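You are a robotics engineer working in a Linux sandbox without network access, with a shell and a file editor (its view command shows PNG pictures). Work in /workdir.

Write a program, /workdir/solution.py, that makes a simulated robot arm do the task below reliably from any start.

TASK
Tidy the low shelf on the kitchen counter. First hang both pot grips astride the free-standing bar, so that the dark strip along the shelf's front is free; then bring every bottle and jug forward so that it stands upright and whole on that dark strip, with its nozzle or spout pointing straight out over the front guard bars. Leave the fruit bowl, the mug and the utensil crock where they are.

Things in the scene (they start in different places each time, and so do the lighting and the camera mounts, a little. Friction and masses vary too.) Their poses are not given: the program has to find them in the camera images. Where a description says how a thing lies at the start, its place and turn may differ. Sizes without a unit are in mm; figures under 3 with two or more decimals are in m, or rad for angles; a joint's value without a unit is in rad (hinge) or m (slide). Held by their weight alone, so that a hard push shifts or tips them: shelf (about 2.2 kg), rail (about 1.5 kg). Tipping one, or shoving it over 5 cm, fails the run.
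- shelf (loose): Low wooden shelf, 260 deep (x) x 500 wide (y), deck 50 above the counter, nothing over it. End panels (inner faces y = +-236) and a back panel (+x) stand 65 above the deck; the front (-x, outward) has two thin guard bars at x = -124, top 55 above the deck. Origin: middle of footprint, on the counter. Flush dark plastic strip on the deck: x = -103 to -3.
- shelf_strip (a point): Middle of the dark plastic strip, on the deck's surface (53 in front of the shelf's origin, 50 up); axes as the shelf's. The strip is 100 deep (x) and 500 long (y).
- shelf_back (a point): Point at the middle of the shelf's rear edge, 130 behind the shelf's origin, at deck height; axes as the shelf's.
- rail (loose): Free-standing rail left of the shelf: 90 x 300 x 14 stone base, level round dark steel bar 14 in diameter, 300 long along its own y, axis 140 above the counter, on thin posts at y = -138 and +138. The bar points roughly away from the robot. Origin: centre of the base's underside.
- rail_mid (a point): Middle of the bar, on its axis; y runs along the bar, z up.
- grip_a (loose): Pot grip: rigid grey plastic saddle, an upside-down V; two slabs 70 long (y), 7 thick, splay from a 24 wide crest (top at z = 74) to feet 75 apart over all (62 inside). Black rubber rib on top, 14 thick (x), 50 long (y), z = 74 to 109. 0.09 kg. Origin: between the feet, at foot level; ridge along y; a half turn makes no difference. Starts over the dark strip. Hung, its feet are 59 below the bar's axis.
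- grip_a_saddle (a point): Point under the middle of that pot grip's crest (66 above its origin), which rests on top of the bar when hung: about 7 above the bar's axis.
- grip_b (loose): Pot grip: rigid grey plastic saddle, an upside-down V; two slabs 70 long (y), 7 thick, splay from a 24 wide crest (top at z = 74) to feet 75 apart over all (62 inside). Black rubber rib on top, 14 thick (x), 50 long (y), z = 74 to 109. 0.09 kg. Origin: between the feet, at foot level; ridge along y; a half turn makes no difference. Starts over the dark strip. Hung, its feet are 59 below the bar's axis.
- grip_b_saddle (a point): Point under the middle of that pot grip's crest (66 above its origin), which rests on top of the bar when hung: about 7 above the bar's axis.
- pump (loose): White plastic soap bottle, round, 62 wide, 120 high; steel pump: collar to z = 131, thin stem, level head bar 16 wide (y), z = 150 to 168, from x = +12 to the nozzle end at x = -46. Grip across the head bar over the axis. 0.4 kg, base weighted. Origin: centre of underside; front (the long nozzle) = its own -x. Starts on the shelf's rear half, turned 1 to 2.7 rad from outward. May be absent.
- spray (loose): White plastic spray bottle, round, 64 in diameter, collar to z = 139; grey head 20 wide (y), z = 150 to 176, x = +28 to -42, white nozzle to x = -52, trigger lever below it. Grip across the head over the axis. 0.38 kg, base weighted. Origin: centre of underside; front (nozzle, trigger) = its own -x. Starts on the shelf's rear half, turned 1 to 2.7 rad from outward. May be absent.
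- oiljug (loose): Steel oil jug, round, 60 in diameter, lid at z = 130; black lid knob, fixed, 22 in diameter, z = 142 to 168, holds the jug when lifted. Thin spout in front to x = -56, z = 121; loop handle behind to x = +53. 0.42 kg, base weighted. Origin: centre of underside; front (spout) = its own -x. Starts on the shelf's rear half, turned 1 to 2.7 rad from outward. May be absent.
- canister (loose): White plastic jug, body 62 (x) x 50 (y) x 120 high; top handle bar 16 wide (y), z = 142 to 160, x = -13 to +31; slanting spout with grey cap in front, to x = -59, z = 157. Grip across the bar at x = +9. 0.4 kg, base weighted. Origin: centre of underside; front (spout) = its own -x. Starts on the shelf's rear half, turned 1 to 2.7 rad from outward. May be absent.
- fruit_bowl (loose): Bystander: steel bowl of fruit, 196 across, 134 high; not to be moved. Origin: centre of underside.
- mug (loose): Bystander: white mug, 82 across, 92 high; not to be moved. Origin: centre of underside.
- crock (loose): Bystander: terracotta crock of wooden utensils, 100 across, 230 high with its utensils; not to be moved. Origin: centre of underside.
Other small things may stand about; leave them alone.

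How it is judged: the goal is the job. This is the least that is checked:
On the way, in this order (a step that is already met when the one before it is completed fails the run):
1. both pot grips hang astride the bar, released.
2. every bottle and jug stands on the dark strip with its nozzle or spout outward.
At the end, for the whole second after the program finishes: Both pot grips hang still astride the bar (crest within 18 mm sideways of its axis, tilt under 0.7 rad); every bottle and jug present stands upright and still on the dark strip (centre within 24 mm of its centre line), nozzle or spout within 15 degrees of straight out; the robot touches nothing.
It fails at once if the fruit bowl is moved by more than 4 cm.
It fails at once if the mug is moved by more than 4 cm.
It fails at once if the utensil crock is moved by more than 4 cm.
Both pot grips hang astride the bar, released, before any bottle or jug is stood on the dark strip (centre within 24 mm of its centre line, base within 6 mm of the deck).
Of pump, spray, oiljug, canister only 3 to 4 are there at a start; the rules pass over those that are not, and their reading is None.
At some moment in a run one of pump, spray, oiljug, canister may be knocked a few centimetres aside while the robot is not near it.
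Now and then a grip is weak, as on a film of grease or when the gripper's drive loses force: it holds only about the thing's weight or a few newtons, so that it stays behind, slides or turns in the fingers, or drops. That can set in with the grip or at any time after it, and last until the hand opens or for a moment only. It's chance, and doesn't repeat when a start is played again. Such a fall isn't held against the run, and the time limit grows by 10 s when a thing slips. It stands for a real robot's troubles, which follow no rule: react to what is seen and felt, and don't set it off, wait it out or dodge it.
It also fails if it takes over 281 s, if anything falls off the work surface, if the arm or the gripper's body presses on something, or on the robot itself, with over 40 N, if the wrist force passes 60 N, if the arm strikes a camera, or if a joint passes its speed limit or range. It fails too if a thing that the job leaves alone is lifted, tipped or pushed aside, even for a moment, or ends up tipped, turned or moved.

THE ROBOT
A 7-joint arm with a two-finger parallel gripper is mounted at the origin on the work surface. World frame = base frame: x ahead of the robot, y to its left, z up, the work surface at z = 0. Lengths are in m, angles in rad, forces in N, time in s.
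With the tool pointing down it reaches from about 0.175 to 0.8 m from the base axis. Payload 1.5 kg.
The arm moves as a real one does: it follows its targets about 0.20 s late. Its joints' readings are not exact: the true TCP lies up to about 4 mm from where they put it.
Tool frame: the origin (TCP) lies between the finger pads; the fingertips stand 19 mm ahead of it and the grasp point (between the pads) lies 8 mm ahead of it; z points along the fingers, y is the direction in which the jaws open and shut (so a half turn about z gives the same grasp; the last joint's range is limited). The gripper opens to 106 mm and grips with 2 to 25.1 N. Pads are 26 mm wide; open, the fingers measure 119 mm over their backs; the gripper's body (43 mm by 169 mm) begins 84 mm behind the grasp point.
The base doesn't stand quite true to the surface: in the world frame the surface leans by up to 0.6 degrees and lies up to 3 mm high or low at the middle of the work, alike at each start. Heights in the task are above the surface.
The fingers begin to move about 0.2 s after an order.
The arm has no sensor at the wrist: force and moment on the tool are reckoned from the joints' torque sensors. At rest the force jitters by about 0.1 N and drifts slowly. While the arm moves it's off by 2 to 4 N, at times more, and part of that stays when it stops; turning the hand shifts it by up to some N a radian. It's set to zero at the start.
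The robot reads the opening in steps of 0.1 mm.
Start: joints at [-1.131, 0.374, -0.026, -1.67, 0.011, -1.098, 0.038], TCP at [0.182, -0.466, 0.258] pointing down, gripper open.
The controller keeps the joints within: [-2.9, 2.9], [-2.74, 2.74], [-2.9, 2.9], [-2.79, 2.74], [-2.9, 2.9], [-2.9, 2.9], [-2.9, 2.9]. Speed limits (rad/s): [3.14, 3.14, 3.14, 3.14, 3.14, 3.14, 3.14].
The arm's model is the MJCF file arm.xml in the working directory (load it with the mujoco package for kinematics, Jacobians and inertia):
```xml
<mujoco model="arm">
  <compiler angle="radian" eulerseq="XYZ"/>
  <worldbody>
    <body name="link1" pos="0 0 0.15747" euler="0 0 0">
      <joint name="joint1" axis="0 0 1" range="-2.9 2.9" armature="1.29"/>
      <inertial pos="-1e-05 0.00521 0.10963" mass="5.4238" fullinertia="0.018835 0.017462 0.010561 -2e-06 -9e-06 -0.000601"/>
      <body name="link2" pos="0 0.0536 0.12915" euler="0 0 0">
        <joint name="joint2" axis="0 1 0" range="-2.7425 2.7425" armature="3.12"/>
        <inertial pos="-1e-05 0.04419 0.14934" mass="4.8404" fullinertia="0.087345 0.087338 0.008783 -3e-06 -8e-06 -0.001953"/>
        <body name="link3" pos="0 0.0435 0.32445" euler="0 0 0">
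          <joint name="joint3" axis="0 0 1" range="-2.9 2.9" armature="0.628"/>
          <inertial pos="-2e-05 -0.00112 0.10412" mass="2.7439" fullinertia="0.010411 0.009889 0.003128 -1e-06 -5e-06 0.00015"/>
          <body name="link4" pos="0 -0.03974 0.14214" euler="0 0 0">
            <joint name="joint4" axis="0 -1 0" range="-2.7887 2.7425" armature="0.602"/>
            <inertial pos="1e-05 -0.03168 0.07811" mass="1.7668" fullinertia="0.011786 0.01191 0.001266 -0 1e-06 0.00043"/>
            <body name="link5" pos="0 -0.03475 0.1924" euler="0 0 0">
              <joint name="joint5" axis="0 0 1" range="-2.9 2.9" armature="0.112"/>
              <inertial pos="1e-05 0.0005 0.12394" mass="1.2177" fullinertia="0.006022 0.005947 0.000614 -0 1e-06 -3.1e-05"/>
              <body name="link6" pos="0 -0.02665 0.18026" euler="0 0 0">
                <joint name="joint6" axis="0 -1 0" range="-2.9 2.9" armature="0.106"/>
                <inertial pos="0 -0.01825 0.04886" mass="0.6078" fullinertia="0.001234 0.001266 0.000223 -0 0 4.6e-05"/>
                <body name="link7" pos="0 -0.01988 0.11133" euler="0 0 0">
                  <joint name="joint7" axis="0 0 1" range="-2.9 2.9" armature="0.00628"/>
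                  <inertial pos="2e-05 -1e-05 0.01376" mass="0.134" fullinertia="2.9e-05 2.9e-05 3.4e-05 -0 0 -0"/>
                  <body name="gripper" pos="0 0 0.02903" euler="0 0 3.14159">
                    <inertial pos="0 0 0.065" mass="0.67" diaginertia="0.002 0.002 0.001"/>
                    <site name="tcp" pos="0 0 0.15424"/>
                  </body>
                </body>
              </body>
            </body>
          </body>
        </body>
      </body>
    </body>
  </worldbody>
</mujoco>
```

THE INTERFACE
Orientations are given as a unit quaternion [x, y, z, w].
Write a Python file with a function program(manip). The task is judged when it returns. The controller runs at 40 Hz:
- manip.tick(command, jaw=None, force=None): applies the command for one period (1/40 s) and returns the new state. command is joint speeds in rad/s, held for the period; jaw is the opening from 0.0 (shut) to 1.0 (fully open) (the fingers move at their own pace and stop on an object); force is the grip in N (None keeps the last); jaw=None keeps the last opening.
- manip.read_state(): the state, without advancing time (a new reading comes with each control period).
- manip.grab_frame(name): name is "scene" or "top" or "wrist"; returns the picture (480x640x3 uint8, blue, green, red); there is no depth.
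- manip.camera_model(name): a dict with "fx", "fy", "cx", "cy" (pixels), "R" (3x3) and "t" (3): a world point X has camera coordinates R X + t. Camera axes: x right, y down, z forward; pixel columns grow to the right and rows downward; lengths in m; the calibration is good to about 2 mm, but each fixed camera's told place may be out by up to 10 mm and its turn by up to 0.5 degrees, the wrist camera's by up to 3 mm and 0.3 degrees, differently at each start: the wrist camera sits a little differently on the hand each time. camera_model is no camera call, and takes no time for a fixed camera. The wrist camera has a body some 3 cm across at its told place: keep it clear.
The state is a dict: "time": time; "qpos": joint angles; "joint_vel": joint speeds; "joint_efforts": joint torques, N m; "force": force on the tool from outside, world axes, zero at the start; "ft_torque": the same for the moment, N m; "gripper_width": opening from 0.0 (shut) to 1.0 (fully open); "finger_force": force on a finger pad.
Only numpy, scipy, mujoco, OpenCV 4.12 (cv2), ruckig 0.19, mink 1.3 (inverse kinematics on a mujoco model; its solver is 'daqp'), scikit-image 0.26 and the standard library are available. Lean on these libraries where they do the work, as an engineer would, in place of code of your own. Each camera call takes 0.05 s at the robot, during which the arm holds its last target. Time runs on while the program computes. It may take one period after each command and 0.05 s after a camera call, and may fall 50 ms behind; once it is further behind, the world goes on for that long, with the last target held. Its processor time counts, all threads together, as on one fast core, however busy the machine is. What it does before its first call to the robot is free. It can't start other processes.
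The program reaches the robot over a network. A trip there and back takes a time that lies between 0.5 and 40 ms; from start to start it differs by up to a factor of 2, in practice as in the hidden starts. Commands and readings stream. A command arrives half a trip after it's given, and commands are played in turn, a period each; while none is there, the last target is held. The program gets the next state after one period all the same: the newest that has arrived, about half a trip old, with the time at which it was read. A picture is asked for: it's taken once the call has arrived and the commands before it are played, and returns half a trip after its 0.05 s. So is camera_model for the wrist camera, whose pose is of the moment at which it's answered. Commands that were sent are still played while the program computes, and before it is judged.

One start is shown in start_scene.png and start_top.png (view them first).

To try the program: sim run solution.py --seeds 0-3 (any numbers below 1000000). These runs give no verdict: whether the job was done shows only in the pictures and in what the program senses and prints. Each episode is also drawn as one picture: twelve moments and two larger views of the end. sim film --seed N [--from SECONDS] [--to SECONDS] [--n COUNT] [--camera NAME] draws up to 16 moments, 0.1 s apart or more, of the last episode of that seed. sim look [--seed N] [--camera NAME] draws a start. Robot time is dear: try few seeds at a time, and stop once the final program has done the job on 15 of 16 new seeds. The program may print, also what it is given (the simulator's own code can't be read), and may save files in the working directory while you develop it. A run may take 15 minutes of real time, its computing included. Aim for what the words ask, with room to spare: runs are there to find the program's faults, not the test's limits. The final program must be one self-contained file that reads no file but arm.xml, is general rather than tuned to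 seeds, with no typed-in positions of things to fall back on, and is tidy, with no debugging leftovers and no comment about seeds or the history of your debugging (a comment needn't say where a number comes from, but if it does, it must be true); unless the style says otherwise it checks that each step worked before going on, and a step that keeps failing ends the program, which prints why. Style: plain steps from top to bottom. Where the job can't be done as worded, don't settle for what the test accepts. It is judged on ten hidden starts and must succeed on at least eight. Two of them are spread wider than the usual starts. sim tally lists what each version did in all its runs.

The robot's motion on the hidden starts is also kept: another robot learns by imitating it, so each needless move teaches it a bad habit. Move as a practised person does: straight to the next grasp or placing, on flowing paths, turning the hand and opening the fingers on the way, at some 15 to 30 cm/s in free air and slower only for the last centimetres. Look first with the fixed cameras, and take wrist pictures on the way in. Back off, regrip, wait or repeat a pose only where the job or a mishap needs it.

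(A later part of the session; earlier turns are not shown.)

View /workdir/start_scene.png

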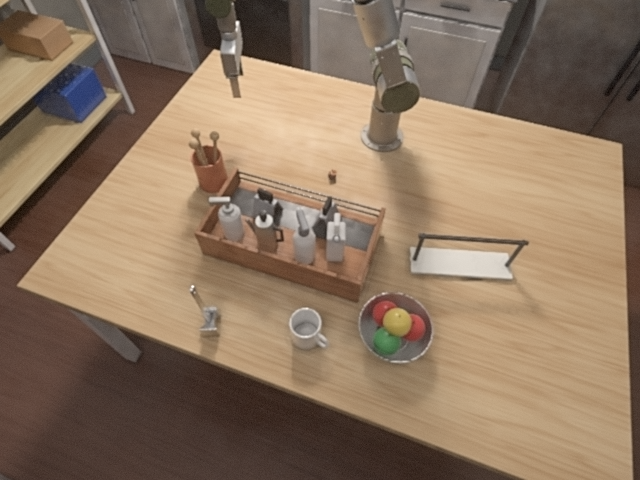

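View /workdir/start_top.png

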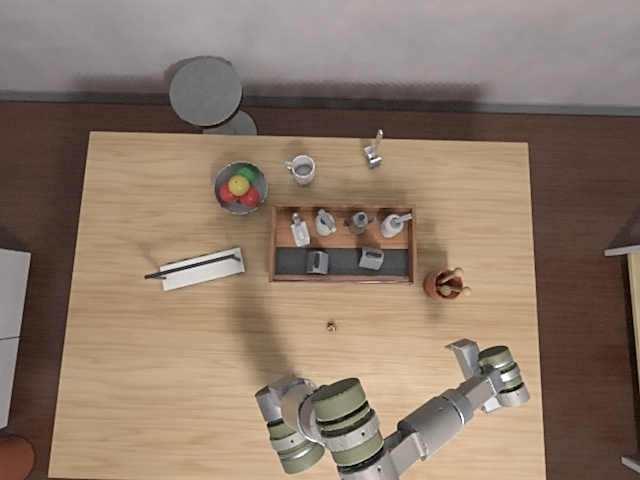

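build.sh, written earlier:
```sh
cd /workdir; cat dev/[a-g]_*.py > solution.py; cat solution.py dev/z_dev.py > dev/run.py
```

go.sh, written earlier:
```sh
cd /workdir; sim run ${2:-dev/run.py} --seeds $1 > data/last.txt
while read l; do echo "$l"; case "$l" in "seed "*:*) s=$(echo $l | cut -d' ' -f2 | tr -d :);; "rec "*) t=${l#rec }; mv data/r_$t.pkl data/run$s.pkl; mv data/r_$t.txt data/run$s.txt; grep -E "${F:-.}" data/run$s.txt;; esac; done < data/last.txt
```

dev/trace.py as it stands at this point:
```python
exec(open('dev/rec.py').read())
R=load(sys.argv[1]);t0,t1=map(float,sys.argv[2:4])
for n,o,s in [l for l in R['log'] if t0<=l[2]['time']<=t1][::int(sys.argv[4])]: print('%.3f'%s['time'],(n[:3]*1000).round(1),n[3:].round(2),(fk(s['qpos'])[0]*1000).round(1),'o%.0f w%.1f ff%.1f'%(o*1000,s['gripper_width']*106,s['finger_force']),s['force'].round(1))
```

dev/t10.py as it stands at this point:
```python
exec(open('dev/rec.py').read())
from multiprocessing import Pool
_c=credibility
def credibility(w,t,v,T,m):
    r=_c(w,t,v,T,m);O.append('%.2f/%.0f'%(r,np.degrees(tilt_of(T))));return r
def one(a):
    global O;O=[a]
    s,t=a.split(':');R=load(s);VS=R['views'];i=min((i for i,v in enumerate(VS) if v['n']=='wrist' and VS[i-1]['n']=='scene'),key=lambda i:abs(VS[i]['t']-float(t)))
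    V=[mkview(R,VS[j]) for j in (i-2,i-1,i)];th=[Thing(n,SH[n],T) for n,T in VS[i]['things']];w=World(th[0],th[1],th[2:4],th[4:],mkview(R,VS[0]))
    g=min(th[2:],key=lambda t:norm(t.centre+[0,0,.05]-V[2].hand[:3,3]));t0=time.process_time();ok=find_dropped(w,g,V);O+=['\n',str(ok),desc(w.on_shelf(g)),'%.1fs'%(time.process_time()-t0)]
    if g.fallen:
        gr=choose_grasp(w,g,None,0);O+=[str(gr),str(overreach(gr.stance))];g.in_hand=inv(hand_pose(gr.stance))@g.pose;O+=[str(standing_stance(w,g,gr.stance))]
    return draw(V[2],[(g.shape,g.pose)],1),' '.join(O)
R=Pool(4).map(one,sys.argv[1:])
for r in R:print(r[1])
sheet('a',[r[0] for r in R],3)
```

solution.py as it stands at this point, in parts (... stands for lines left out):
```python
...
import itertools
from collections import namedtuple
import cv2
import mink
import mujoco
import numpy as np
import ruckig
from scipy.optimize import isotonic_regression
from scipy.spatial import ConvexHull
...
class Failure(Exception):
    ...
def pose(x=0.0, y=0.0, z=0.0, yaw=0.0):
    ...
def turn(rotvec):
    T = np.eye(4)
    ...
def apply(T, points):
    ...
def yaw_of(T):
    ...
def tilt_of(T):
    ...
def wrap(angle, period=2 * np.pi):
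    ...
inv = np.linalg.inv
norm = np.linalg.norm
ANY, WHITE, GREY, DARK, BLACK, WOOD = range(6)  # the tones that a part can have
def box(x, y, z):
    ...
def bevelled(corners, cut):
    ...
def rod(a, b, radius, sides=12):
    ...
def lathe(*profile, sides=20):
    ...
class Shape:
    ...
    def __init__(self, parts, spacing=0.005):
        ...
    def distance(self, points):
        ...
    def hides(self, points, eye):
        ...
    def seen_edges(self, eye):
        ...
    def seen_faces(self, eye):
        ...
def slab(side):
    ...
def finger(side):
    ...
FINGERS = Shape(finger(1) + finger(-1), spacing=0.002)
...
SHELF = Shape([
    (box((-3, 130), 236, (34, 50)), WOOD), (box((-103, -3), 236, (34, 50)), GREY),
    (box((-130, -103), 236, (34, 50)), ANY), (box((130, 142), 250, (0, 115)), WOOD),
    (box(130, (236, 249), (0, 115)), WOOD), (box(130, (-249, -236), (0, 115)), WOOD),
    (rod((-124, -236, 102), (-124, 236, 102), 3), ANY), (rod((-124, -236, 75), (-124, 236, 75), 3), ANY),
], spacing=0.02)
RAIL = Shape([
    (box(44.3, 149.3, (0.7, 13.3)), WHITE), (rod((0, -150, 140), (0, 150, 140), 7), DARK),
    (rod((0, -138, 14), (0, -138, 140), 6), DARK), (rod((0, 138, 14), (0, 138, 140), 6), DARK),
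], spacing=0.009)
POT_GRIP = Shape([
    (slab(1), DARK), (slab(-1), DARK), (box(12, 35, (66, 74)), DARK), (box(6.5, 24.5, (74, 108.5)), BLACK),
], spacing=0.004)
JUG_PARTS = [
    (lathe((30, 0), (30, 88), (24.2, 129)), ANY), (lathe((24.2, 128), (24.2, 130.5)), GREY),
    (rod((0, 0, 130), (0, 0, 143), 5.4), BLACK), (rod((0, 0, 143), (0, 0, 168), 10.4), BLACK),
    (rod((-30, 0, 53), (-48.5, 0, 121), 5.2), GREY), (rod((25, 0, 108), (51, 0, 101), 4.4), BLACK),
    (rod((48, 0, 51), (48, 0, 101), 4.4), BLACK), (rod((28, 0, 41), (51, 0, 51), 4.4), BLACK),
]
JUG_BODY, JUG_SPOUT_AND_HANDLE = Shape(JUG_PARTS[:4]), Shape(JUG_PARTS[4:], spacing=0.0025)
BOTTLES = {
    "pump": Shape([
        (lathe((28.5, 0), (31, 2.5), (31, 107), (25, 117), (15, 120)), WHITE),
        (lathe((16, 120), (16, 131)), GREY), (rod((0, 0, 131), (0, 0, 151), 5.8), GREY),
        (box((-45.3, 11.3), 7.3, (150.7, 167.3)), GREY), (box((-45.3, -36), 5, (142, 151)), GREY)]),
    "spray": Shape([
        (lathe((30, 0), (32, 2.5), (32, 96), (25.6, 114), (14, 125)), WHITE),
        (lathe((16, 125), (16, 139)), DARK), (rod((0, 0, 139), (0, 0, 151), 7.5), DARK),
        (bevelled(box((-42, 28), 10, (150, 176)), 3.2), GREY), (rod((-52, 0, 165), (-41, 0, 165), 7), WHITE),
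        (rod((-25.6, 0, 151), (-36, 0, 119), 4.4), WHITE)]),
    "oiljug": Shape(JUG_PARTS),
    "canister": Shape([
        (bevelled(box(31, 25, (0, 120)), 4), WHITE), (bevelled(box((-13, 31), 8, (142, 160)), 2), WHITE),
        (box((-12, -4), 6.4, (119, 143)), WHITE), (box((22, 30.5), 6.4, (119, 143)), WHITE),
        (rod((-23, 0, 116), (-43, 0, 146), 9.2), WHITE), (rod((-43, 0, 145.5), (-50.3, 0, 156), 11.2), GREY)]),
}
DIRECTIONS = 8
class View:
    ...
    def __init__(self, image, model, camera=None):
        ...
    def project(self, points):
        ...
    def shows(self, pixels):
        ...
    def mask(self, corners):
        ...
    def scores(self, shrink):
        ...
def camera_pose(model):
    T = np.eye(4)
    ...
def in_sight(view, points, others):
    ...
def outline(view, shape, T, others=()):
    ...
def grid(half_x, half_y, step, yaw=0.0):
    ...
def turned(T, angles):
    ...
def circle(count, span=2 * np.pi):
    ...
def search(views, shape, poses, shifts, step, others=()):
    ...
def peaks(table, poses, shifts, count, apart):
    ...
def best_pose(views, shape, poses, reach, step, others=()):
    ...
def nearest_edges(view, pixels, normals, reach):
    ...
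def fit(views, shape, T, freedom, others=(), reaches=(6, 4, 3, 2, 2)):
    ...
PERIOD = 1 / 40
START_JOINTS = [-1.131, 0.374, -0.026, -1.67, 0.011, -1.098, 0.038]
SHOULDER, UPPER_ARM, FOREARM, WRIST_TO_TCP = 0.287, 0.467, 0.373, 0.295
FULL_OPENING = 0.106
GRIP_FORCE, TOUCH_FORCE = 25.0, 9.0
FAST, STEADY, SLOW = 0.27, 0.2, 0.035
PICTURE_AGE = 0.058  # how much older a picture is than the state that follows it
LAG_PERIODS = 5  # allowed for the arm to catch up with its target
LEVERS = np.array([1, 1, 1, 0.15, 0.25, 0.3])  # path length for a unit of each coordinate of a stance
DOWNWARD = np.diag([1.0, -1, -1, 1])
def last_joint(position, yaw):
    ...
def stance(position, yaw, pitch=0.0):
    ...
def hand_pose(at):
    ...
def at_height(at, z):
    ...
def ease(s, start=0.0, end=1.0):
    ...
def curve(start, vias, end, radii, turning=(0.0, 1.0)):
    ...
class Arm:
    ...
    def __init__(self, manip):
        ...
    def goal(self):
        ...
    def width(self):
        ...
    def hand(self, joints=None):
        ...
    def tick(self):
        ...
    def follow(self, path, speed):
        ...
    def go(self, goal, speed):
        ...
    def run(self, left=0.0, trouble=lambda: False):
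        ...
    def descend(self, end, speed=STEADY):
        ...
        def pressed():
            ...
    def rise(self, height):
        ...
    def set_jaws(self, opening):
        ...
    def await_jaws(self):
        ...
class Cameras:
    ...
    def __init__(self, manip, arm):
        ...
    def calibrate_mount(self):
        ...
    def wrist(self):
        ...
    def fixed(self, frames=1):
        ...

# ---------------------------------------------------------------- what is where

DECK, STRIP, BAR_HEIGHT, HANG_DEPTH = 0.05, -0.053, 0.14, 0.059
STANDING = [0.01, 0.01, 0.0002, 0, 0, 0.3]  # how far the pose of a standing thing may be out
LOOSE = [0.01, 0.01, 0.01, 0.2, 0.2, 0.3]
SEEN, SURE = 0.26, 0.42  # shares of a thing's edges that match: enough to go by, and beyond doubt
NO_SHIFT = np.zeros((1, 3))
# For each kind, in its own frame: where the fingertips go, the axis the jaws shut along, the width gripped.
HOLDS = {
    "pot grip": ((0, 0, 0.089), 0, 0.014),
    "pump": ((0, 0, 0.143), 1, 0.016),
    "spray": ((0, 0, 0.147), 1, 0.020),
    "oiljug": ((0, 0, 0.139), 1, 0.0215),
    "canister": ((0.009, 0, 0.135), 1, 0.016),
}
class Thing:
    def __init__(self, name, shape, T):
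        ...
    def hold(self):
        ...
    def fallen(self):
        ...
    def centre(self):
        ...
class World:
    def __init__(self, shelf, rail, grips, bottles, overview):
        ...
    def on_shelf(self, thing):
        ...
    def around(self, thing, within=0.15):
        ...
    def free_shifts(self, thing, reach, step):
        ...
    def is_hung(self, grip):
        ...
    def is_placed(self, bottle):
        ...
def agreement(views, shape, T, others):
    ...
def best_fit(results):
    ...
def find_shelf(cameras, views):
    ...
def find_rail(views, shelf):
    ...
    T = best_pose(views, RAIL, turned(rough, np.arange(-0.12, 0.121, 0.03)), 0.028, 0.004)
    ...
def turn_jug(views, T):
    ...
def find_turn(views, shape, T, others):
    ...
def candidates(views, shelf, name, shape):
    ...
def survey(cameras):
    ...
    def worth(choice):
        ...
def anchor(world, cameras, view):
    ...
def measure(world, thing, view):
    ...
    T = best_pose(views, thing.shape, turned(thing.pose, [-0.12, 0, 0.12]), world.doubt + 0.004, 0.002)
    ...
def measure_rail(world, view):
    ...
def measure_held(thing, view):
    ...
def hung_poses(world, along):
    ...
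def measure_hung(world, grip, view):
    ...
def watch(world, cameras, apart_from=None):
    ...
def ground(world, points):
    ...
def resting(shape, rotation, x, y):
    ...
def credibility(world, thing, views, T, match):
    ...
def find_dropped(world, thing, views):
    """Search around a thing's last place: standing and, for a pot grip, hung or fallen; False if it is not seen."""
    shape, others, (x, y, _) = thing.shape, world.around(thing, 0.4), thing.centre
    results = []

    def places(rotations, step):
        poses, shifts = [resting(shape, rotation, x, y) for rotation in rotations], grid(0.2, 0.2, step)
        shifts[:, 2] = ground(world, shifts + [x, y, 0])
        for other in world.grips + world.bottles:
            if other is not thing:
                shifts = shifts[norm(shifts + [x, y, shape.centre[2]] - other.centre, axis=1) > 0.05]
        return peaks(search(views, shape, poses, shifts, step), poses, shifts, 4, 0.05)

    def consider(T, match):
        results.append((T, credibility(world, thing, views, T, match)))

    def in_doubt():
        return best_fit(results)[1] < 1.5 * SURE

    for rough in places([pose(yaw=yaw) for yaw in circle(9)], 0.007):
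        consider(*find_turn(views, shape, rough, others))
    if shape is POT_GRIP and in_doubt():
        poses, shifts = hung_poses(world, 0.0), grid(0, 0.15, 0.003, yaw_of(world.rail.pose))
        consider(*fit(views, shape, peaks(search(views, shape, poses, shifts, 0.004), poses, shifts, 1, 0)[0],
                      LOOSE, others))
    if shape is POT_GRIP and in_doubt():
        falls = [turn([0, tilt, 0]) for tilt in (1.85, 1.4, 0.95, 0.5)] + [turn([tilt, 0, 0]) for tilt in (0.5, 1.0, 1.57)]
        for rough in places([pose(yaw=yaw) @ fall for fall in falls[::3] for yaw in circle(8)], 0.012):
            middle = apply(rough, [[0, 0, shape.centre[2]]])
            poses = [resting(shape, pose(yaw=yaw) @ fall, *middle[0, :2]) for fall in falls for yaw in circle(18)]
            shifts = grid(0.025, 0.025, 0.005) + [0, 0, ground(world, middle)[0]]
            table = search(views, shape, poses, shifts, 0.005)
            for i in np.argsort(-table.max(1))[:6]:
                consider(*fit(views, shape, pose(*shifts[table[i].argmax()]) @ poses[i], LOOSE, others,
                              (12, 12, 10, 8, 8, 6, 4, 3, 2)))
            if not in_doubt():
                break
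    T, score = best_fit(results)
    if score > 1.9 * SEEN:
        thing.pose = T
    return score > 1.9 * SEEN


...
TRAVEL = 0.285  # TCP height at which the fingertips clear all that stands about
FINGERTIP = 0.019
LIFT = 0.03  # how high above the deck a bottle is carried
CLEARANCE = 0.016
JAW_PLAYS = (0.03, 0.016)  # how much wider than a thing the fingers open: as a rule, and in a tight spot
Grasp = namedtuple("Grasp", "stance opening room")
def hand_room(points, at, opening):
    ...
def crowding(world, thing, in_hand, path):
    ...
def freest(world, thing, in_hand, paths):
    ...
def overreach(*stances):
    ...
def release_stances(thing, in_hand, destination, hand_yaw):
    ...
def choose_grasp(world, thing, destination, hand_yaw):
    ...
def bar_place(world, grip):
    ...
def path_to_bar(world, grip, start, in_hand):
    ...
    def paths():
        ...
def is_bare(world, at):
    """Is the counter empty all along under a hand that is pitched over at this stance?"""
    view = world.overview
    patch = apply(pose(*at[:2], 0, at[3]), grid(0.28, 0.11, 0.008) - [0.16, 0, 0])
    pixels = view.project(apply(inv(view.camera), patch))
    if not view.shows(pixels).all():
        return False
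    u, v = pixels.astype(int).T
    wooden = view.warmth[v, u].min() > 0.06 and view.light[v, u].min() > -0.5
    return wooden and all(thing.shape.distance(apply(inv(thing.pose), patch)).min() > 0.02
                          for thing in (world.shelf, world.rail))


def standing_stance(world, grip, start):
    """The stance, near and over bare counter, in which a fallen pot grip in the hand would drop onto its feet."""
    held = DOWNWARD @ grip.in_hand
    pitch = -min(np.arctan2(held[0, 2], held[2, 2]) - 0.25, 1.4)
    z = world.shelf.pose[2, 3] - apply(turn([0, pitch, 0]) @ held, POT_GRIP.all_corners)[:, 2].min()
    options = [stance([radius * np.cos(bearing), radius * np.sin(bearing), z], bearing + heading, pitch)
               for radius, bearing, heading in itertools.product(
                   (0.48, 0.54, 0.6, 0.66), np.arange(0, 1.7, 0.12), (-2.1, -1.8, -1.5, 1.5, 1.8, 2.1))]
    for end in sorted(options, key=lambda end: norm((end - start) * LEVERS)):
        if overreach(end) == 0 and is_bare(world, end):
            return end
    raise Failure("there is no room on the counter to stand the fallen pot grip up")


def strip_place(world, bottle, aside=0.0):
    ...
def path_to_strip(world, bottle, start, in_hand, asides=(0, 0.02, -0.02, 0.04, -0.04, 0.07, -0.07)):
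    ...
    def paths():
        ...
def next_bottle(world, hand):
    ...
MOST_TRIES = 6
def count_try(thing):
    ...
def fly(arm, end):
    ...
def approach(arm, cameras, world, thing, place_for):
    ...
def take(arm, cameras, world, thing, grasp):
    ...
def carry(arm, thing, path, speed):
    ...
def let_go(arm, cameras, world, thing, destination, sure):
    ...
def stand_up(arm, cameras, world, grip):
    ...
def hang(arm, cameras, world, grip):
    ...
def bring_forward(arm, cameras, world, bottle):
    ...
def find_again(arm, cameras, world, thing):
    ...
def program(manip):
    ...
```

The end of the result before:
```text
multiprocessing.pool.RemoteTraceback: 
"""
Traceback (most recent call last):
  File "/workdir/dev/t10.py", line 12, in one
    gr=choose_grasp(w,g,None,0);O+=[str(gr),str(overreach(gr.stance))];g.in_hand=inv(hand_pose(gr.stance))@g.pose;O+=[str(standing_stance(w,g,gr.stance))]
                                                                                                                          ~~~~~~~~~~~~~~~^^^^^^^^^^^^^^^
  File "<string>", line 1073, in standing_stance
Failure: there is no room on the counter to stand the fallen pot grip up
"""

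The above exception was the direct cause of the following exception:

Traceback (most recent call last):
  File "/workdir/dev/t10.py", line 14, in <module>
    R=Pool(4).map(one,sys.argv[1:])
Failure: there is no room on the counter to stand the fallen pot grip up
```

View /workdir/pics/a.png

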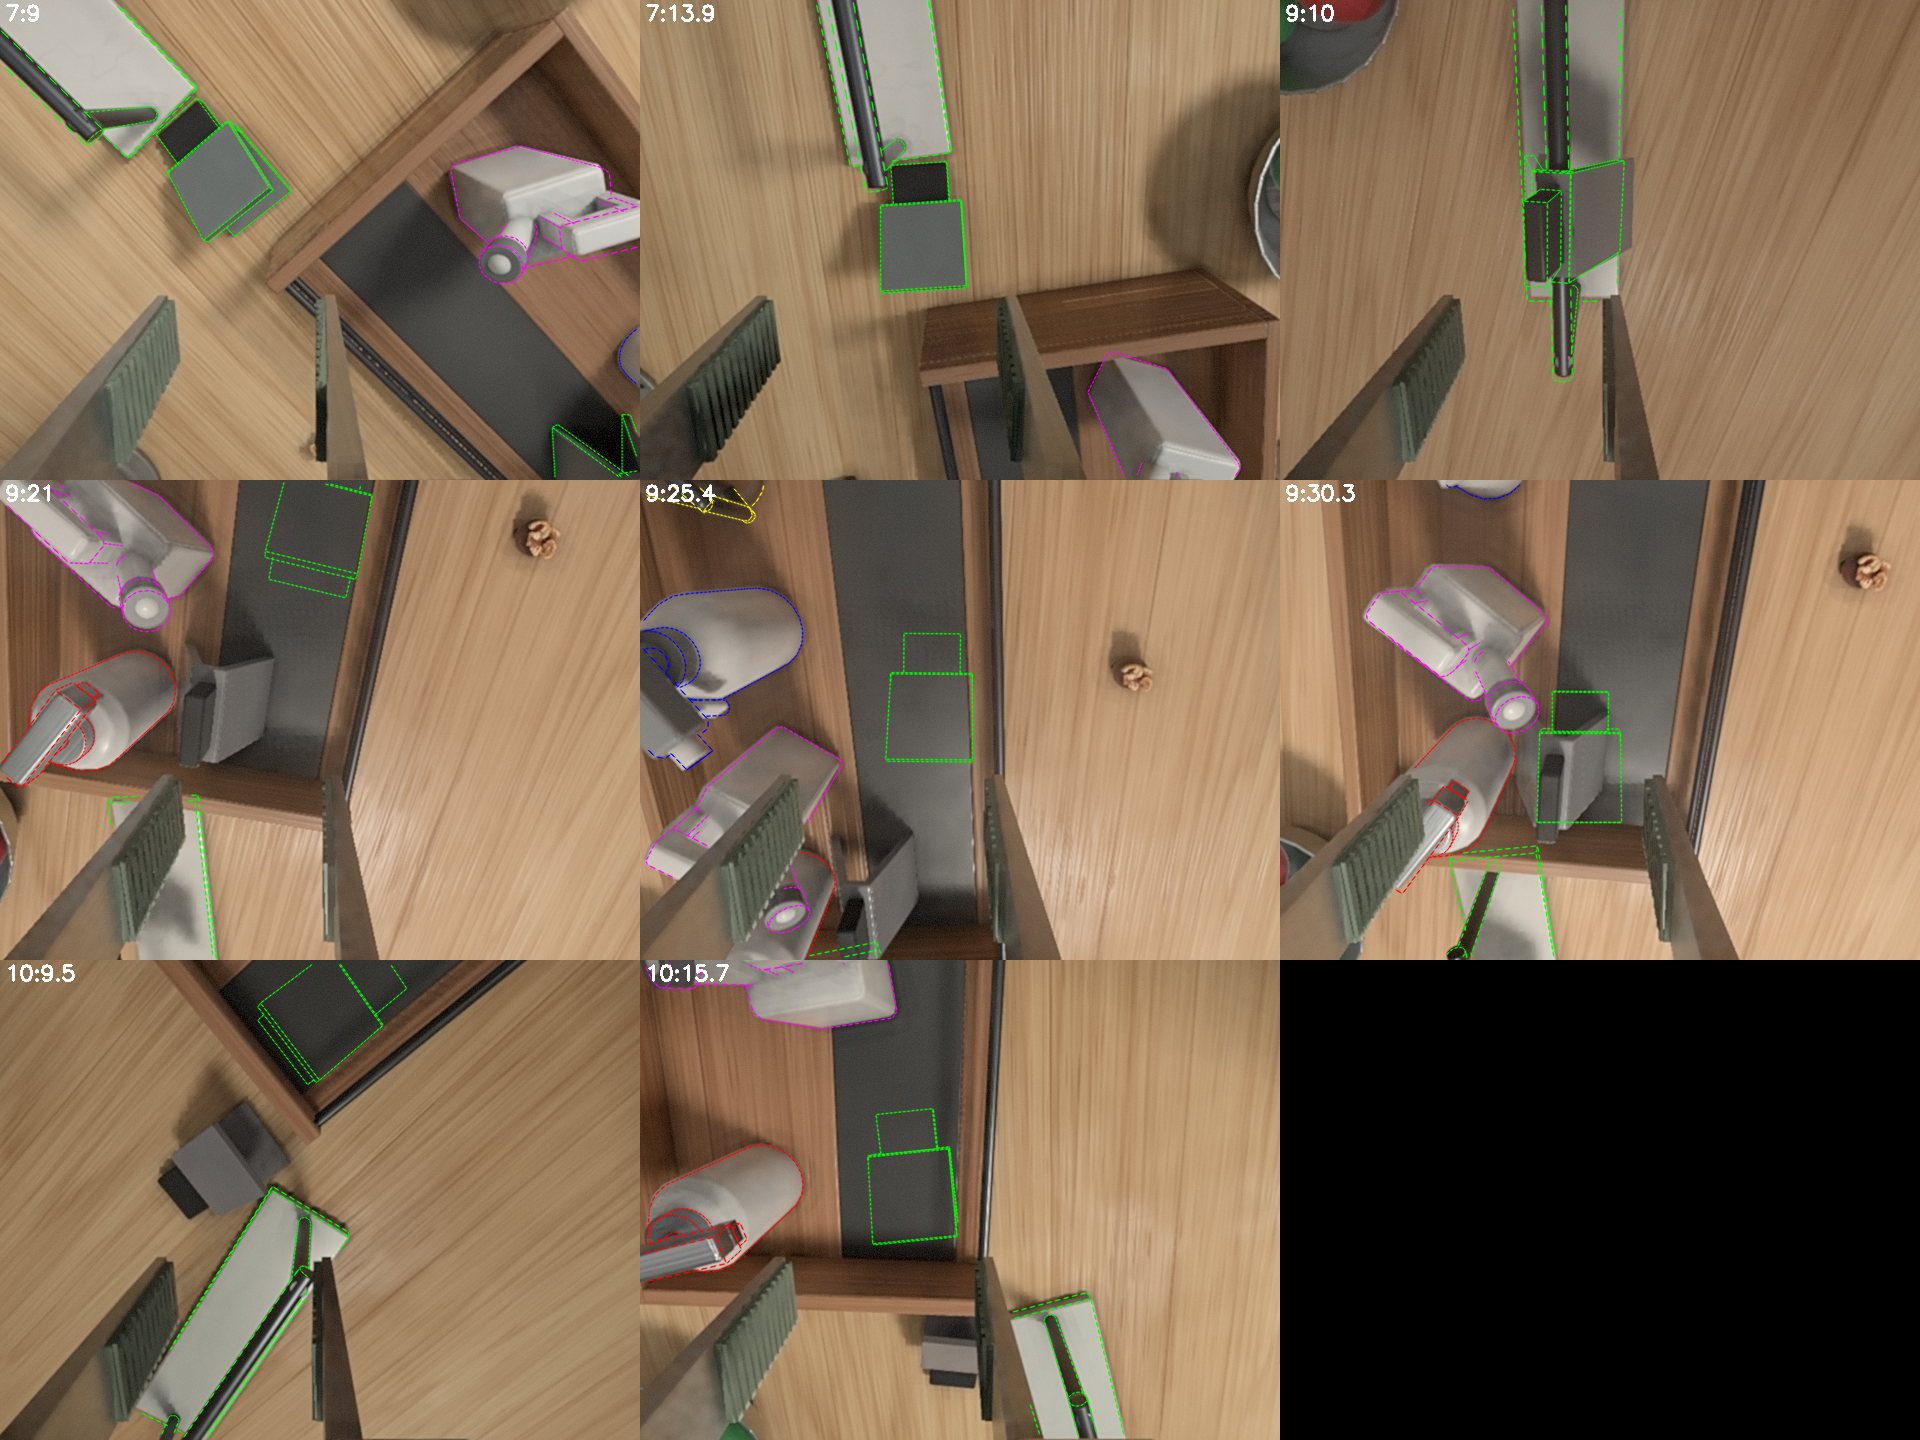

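```bash
cd /workdir; wc -l dev/[a-g]_*.py; cat > dev/t11.py <<'E'
exec(open('dev/rec.py').read())
for r in (.36,.42,.48,.54,.6,.66): print(r,[round(float(overreach(stance([r,0,.04],h,-1.4))),2) for h in (-2.7,-2.4,-2.1,-1.8,-1.5,-1.2,1.2,1.5,1.8,2.1,2.4,2.7)])
ims=[]
for s in ('D7','D9','D10',2,4,5):
    R=load(s);v=mkview(R,R['views'][0]);im=v.image.copy();im[v.warmth<=.06]=(255,0,0);im[v.light<=-.5]=(0,0,255);im[v.masked>0]=(0,255,0)
    for r in (.48,.66):
      for b in np.arange(0,2.3,.12):cv2.circle(im,tuple(v.project(apply(inv(v.camera),[r*np.cos(b),r*np.sin(b),0])).astype(int).tolist()),2,(0,0,0))
    ims.append(im)
sheet('a',ims,3)
E
python dev/t11.py
```

View /workdir/pics/a.png

```text
   54 dev/a_head.py
  138 dev/b_shapes.py
  197 dev/c_vision.py
  211 dev/d_arm.py
  314 dev/e_world.py
  205 dev/f_plan.py
  166 dev/g_job.py
 1285 total
0.36 [0.35, 0.3, 0.3, 0.34, 0.45, 0.64, 0.56, 0.37, 0.26, 0.22, 0.22, 0.27]
0.42 [0.29, 0.22, 0.2, 0.24, 0.35, 0.53, 0.45, 0.27, 0.16, 0.12, 0.14, 0.21]
0.48 [0.21, 0.11, 0.09, 0.13, 0.23, 0.4, 0.32, 0.15, 0.05, 0.01, 0.03, 0.13]
0.54 [0.18, 0.02, 0.0, 0.0, 0.11, 0.28, 0.2, 0.03, 0.0, 0.0, 0.02, 0.18]
0.6 [0.47, 0.3, 0.06, 0.0, 0.0, 0.14, 0.06, 0.0, 0.0, 0.06, 0.3, 0.47]
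0.66 [0.76, 0.59, 0.34, 0.02, 0.0, 0.01, 0.0, 0.0, 0.02, 0.34, 0.59, 0.76]
```

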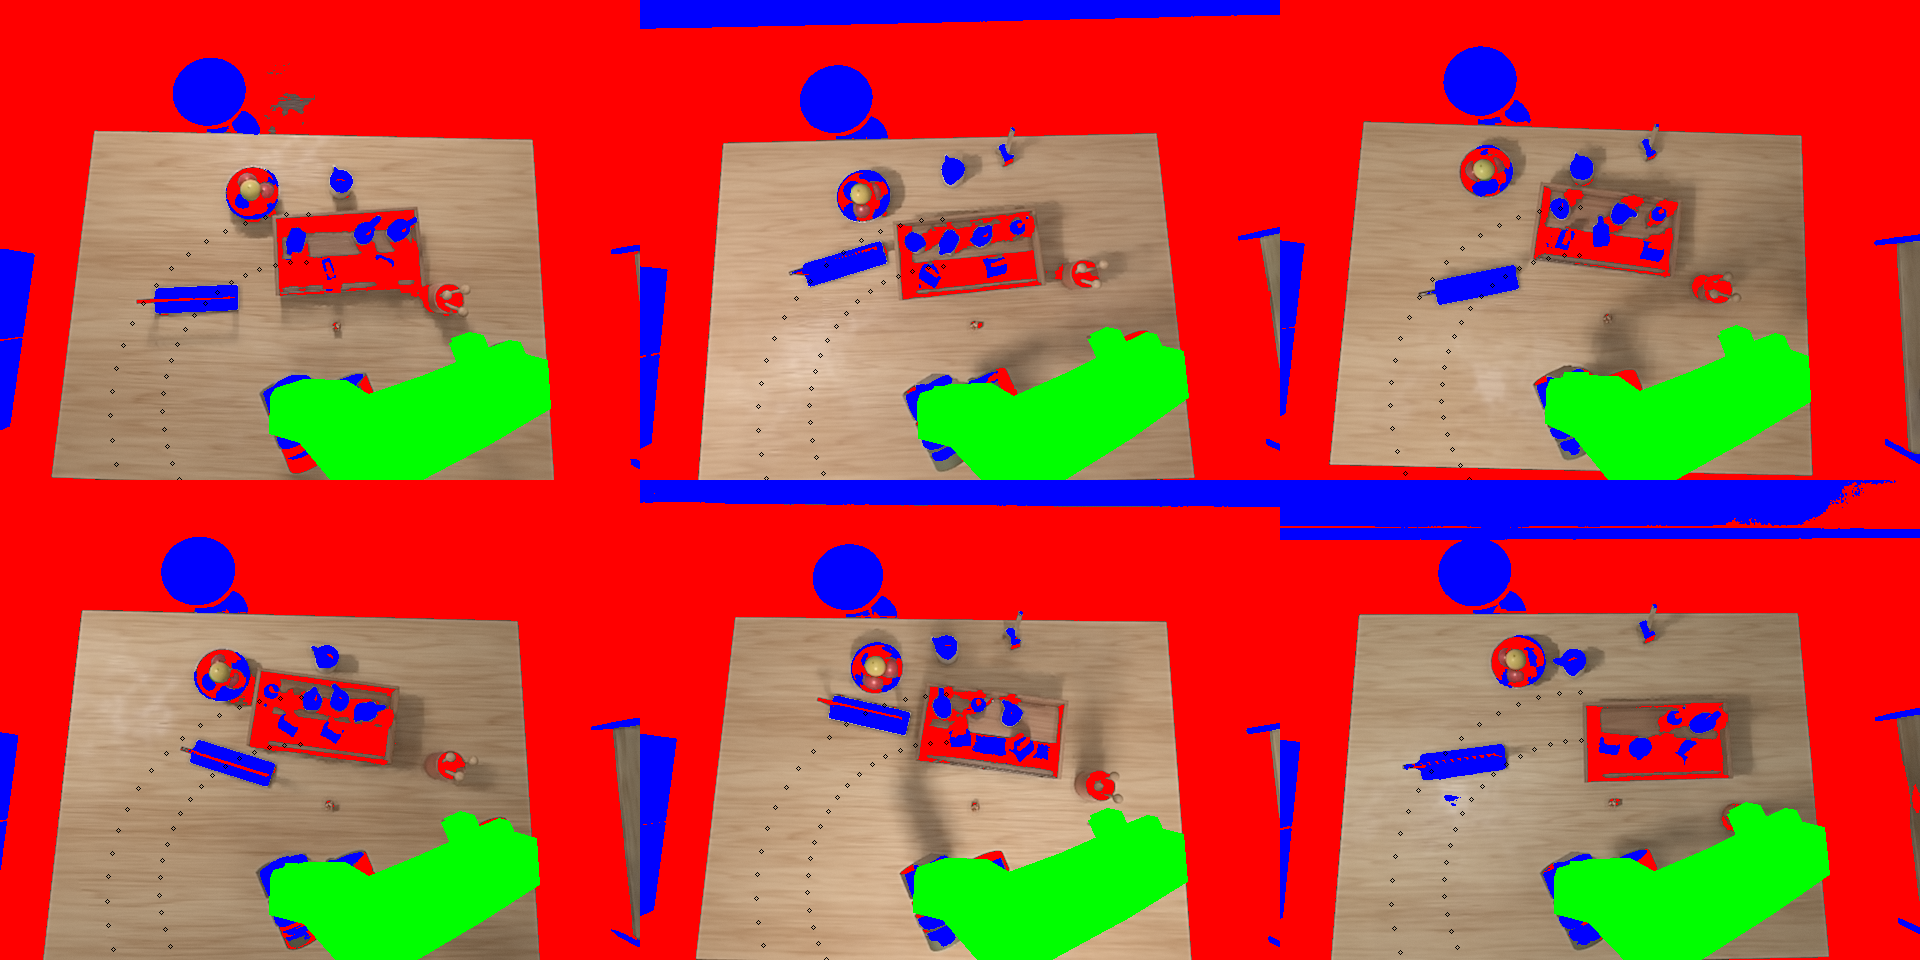

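```bash
cd /workdir; python - <<'E'
s=open('dev/t10.py').read()
s=s.replace(";O+=[str(standing_stance(w,g,gr.stance))]","""
        try:O+=[str(standing_stance(w,g,gr.stance))]
        except Failure:O+=['NOROOM',str([is_bare(w,stance([.6*np.cos(b),.6*np.sin(b),0],b-1.8)) for b in np.arange(.8,1.7,.12)])]""")
open('dev/t10.py','w').write(s)
E
python dev/t10.py D7:9 D9:10 D9:21 D10:9.5
```

View /workdir/pics/a.png

```text
D7:9 0.29/0 0.15/0 0.14/0 0.33/0 0.29/10 0.85/106 0.85/106 0.00/88 0.00/88 0.29/28 0.42/86 
 True [-122.1 285.1 33.4 yaw 87.1 tilt 4.38 54.85] 2.7s Grasp(stance=array([0.3594, 0.1687, 0.0591, 1.5675, 0.3   , 0.    ]), opening=0.1, room=np.float64(0.014875200402123413)) 0.0 NOROOM [np.False_, np.False_, np.False_, np.False_, False, False, False, False]
D9:10 0.41/0 0.19/0 0.22/0 0.15/0 0.65/15 
 True [0.5 482.3 73.7 yaw 11.3 tilt 14.77 3.48] 1.5s
D9:21 0.19/0 0.19/0 0.18/0 0.60/0 0.59/4 0.00/113 0.00/88 0.00/106 0.00/108 0.29/92 0.17/80 0.30/86 0.00/108 0.37/58 0.59/69 0.38/80 0.51/67 0.26/71 0.00/89 0.27/52 0.23/72 0.29/56 0.25/28 0.20/102 0.00/93 0.20/108 0.16/87 0.00/109 0.00/110 
 True [-12.2 168.3 50.0 yaw 179.7 tilt 0.00 -0.00] 5.4s
D10:9.5 0.27/0 0.26/0 0.25/0 0.00/0 0.23/11 0.00/92 0.35/92 0.00/95 0.00/107 0.00/89 0.47/104 0.93/106 0.56/68 0.93/106 0.56/65 0.00/47 0.56/68 
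 True [-111.9 293.6 33.8 yaw 85.3 tilt 4.42 54.99] 3.9s Grasp(stance=array([0.4823, 0.2448, 0.0579, 1.388 , 0.3   , 0.    ]), opening=0.1, room=np.float64(0.005495712091777585)) 0.0 [ 0.0861  0.6544  0.0402  3.24   -1.294   0.    ]
```

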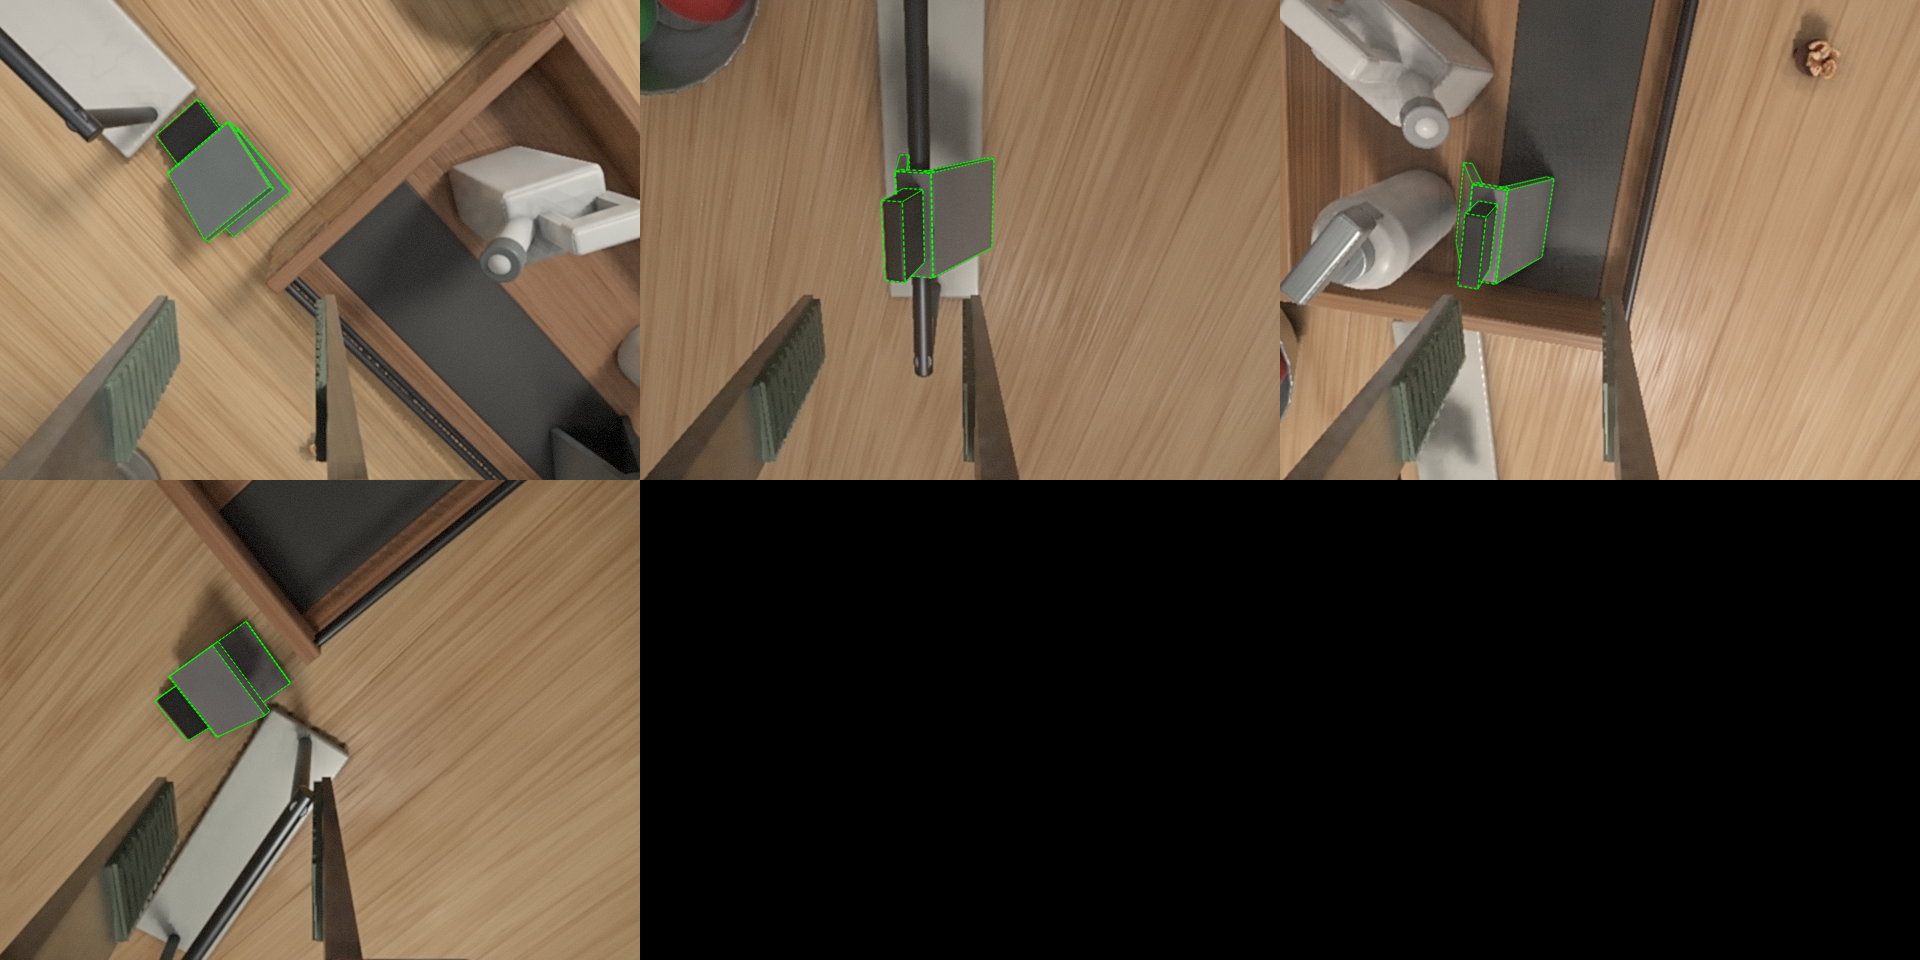

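```bash
cd /workdir; python - <<'E'
exec(open('dev/ed.py').read())
ed('f_plan','''    patch = apply(pose(*at[:2], 0, at[3]), grid(0.28, 0.11, 0.008) - [0.16, 0, 0])
    pixels = view.project(apply(inv(view.camera), patch))
''','''    under_hand, under_wrist = (apply(pose(*at[:2], 0, at[3]), grid(0.17, 0.11, 0.008) - [back, 0, 0])
                               for back in (0.06, 0.24))
    pixels = view.project(apply(inv(view.camera), under_hand))
''','''    return wooden and all(thing.shape.distance(apply(inv(thing.pose), patch)).min() > 0.02
''','''    return wooden and all(thing.shape.distance(apply(inv(thing.pose), np.r_[under_hand, under_wrist])).min() > 0.02
''','np.arange(0, 1.7, 0.12), (-2.1, -1.8, -1.5, 1.5, 1.8, 2.1)','np.arange(rail_bearing, 2.0, 0.1), (-2.1, -1.8, -1.5, 1.5, 1.8, 2.1)',
'''    options = [stance([radius''','''    rail_bearing = np.arctan2(world.rail.pose[1, 3], world.rail.pose[0, 3])
    options = [stance([radius''')
ed('e_world','''    def consider(T, match):
        results.append((T, credibility(world, thing, views, T, match)))
''','''    def consider(T, match):
        leaning = min(abs(tilt_of(T) - rest) for rest in (0, 0.2, ON_END, ON_SIDE)) > 0.12
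        results.append((T, credibility(world, thing, views, T, match) - 0.1 * leaning))
''','''    def in_doubt():
        return best_fit(results)[1] < 1.5 * SURE
''','''    def in_doubt():
        T, score = best_fit(results)
        return score < (0.55 if tilt_of(T) < 0.5 else 0.7)
''','''        falls = [turn([0, tilt, 0]) for tilt in (1.85, 1.4, 0.95, 0.5)] + [turn([tilt, 0, 0]) for tilt in (0.5, 1.0, 1.57)]
''','''        falls = [turn([0, tilt, 0]) for tilt in (ON_SIDE, 1.4, 0.95, 0.5)]
        falls += [turn([tilt, 0, 0]) for tilt in (0.5, 1.0, ON_END)]
''','''    if score > 1.9 * SEEN:
        thing.pose = T
    return score > 1.9 * SEEN''','''    if score > SURE:
        thing.pose = T
    return score > SURE''','NO_SHIFT = ','ON_END, ON_SIDE = 1.57, 1.85  # the tilts at which a fallen pot grip rests\nNO_SHIFT = ')
E
cat > dev/inject.py <<'E'
_carry=carry;RNG=np.random.default_rng(int.from_bytes(os.urandom(4),'big'))
def carry(arm,thing,path,speed):
    g=thing.shape is POT_GRIP
    if thing.tries==1 and g==GRIPS:
        arm.follow(path,speed);T=len(arm.steps)*PERIOD
        if g:
            y=RNG.uniform(.13,.26);arm.run(.3,lambda:False) if 0 else None
            while len(arm.steps)>8 and (inv(CTX['w'].shelf.pose)@arm.hand())[1,3]<y or len(arm.steps)*PERIOD>T-.7: arm.tick()
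        else: arm.run(RNG.uniform(.2,max(.2,T-.3)))
        say('INJECT',thing.name,desc(inv(CTX['w'].shelf.pose)@arm.hand()@thing.in_hand))
        w=arm.width;arm.opening=w+.01;arm.steps=np.r_[arm.steps,np.zeros((20,6))];arm.run(0,lambda:arm.width>w+.004)
        thing.pose=arm.hand()@thing.in_hand;arm.opening=0;return False
    return _carry(arm,thing,path,speed)
GRIPS=True
if GRIPS: next_bottle=lambda *a:None
E
sh dev/build.sh; F='INJ|FOUND|MISS|TOUCH|PATH|WATCH|False|hung|take|measure pot|held' sh dev/go.sh 6,7,10,11 dev/drop.py | grep -v "^The"
```

```text
seed 6: stopped at 7.28 s: the program stopped with an error, or used up its computing time (7.28 s, 2.91 s of it while the program computed)
peaks (forces smoothed over 0.04 s; joint_speed as a share of its limit): {'wrist_N': 0.93, 'joint_speed': 0.29}
printed:
Traceback (most recent call last):
File "/workdir/dev/drop.py", line 1353, in program
try:_program(manip)
~~~~~~~~^^^^^^^
File "/workdir/dev/drop.py", line 1276, in program
if not step(arm, cameras, world, grip):
~~~~^^^^^^^^^^^^^^^^^^^^^^^^^^^
File "/workdir/dev/drop.py", line 1224, in hang
if not grasp or not take(arm, cameras, world, grip, grasp):
~~~~^^^^^^^^^^^^^^^^^^^^^^^^^^^^^^^^^^
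File "/workdir/dev/drop.py", line 1306, in g
t=time.process_time();n=len(MS);r=f(*a,**k);after(r,'%dms %s'%((time.process_time()-t)*1000,MS[n:][-6:]),*a);return r
~^^^^^^^^
File "/workdir/dev/drop.py", line 1173, in take
if not arm.descend(grasp.stance, STEADY if grasp.room > 0.002 else 1.5 * SLOW):
~~~~~~~~~~~^^^^^^^^^^^^^^^^^^^^^^^^^^^^^^^^^^^^^^^^^^^^^^^^^^^^^^^^^^^^
File "/workdir/dev/drop.py", line 1306, in g
t=time.process_time();n=len(MS);r=f(*a,**k);after(r,'%dms %s'%((time.process_time()-t)*1000,MS[n:][-6:]),*a);return r
~~~~~^^^^^^^^^^^^^^^^^^^^^^^^^^^^^^^^^^^^^^^^^^^^^^^^^^^^^^^^^^^
TypeError: <lambda>() takes 4 positional arguments but 5 were given
rec 8f197c
6.01 measure pot grip True [-0.4 -0.2 0.0 y1.4 t0.0] 11ms [0.56]
seed 7: stopped at 6.90 s: the program stopped with an error, or used up its computing time (6.9 s, 2.76 s of it while the program computed)
peaks (forces smoothed over 0.04 s; joint_speed as a share of its limit): {'wrist_N': 0.83, 'joint_speed': 0.18}
printed:
Traceback (most recent call last):
File "/workdir/dev/drop.py", line 1353, in program
try:_program(manip)
~~~~~~~~^^^^^^^
File "/workdir/dev/drop.py", line 1276, in program
if not step(arm, cameras, world, grip):
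~~~~^^^^^^^^^^^^^^^^^^^^^^^^^^^
File "/workdir/dev/drop.py", line 1224, in hang
if not grasp or not take(arm, cameras, world, grip, grasp):
~~~~^^^^^^^^^^^^^^^^^^^^^^^^^^^^^^^^^^
File "/workdir/dev/drop.py", line 1306, in g
t=time.process_time();n=len(MS);r=f(*a,**k);after(r,'%dms %s'%((time.process_time()-t)*1000,MS[n:][-6:]),*a);return r
~^^^^^^^^
File "/workdir/dev/drop.py", line 1173, in take
if not arm.descend(grasp.stance, STEADY if grasp.room > 0.002 else 1.5 * SLOW):
~~~~~~~~~~~^^^^^^^^^^^^^^^^^^^^^^^^^^^^^^^^^^^^^^^^^^^^^^^^^^^^^^^^^^^^
File "/workdir/dev/drop.py", line 1306, in g
t=time.process_time();n=len(MS);r=f(*a,**k);after(r,'%dms %s'%((time.process_time()-t)*1000,MS[n:][-6:]),*a);return r
~~~~~^^^^^^^^^^^^^^^^^^^^^^^^^^^^^^^^^^^^^^^^^^^^^^^^^^^^^^^^^^^
TypeError: <lambda>() takes 4 positional arguments but 5 were given
rec 289275
5.62 measure pot grip True [-1.0 1.0 0.0 y0.5 t0.0] 13ms [0.56]
seed 10: stopped at 7.21 s: the program stopped with an error, or used up its computing time (7.21 s, 2.68 s of it while the program computed)
peaks (forces smoothed over 0.04 s; joint_speed as a share of its limit): {'wrist_N': 0.85, 'joint_speed': 0.2}
printed:
Traceback (most recent call last):
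File "/workdir/dev/drop.py", line 1353, in program
try:_program(manip)
~~~~~~~~^^^^^^^
File "/workdir/dev/drop.py", line 1276, in program
if not step(arm, cameras, world, grip):
~~~~^^^^^^^^^^^^^^^^^^^^^^^^^^^
File "/workdir/dev/drop.py", line 1224, in hang
if not grasp or not take(arm, cameras, world, grip, grasp):
~~~~^^^^^^^^^^^^^^^^^^^^^^^^^^^^^^^^^^
File "/workdir/dev/drop.py", line 1306, in g
t=time.process_time();n=len(MS);r=f(*a,**k);after(r,'%dms %s'%((time.process_time()-t)*1000,MS[n:][-6:]),*a);return r
~^^^^^^^^
File "/workdir/dev/drop.py", line 1173, in take
if not arm.descend(grasp.stance, STEADY if grasp.room > 0.002 else 1.5 * SLOW):
~~~~~~~~~~~^^^^^^^^^^^^^^^^^^^^^^^^^^^^^^^^^^^^^^^^^^^^^^^^^^^^^^^^^^^^
File "/workdir/dev/drop.py", line 1306, in g
t=time.process_time();n=len(MS);r=f(*a,**k);after(r,'%dms %s'%((time.process_time()-t)*1000,MS[n:][-6:]),*a);return r
~~~~~^^^^^^^^^^^^^^^^^^^^^^^^^^^^^^^^^^^^^^^^^^^^^^^^^^^^^^^^^^^
TypeError: <lambda>() takes 4 positional arguments but 5 were given
rec 002183
5.93 measure pot grip True [2.0 -1.3 -0.0 y0.6 t0.0] 16ms [0.49]
seed 11: stopped at 6.67 s: the program stopped with an error, or used up its computing time (6.67 s, 2.49 s of it while the program computed)
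peaks (forces smoothed over 0.04 s; joint_speed as a share of its limit): {'wrist_N': 0.86, 'joint_speed': 0.19}
printed:
Traceback (most recent call last):
File "/workdir/dev/drop.py", line 1353, in program
try:_program(manip)
~~~~~~~~^^^^^^^
File "/workdir/dev/drop.py", line 1276, in program
if not step(arm, cameras, world, grip):
~~~~^^^^^^^^^^^^^^^^^^^^^^^^^^^
File "/workdir/dev/drop.py", line 1224, in hang
if not grasp or not take(arm, cameras, world, grip, grasp):
~~~~^^^^^^^^^^^^^^^^^^^^^^^^^^^^^^^^^^
File "/workdir/dev/drop.py", line 1306, in g
t=time.process_time();n=len(MS);r=f(*a,**k);after(r,'%dms %s'%((time.process_time()-t)*1000,MS[n:][-6:]),*a);return r
~^^^^^^^^
File "/workdir/dev/drop.py", line 1173, in take
if not arm.descend(grasp.stance, STEADY if grasp.room > 0.002 else 1.5 * SLOW):
~~~~~~~~~~~^^^^^^^^^^^^^^^^^^^^^^^^^^^^^^^^^^^^^^^^^^^^^^^^^^^^^^^^^^^^
File "/workdir/dev/drop.py", line 1306, in g
t=time.process_time();n=len(MS);r=f(*a,**k);after(r,'%dms %s'%((time.process_time()-t)*1000,MS[n:][-6:]),*a);return r
~~~~~^^^^^^^^^^^^^^^^^^^^^^^^^^^^^^^^^^^^^^^^^^^^^^^^^^^^^^^^^^^
TypeError: <lambda>() takes 4 positional arguments but 5 were given
rec 681bf0
5.40 measure pot grip True [-0.2 -1.6 0.0 y0.5 t0.0] 123ms [0.4, 0.4, 0.4, 0.19]
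seed 6 drawn, picture: /workdir/pics/film_31_6.png
seed 7 drawn, picture: /workdir/pics/film_31_7.png
seed 10 drawn, picture: /workdir/pics/film_31_10.png
seed 11 drawn, picture: /workdir/pics/film_31_11.png
4 run
```

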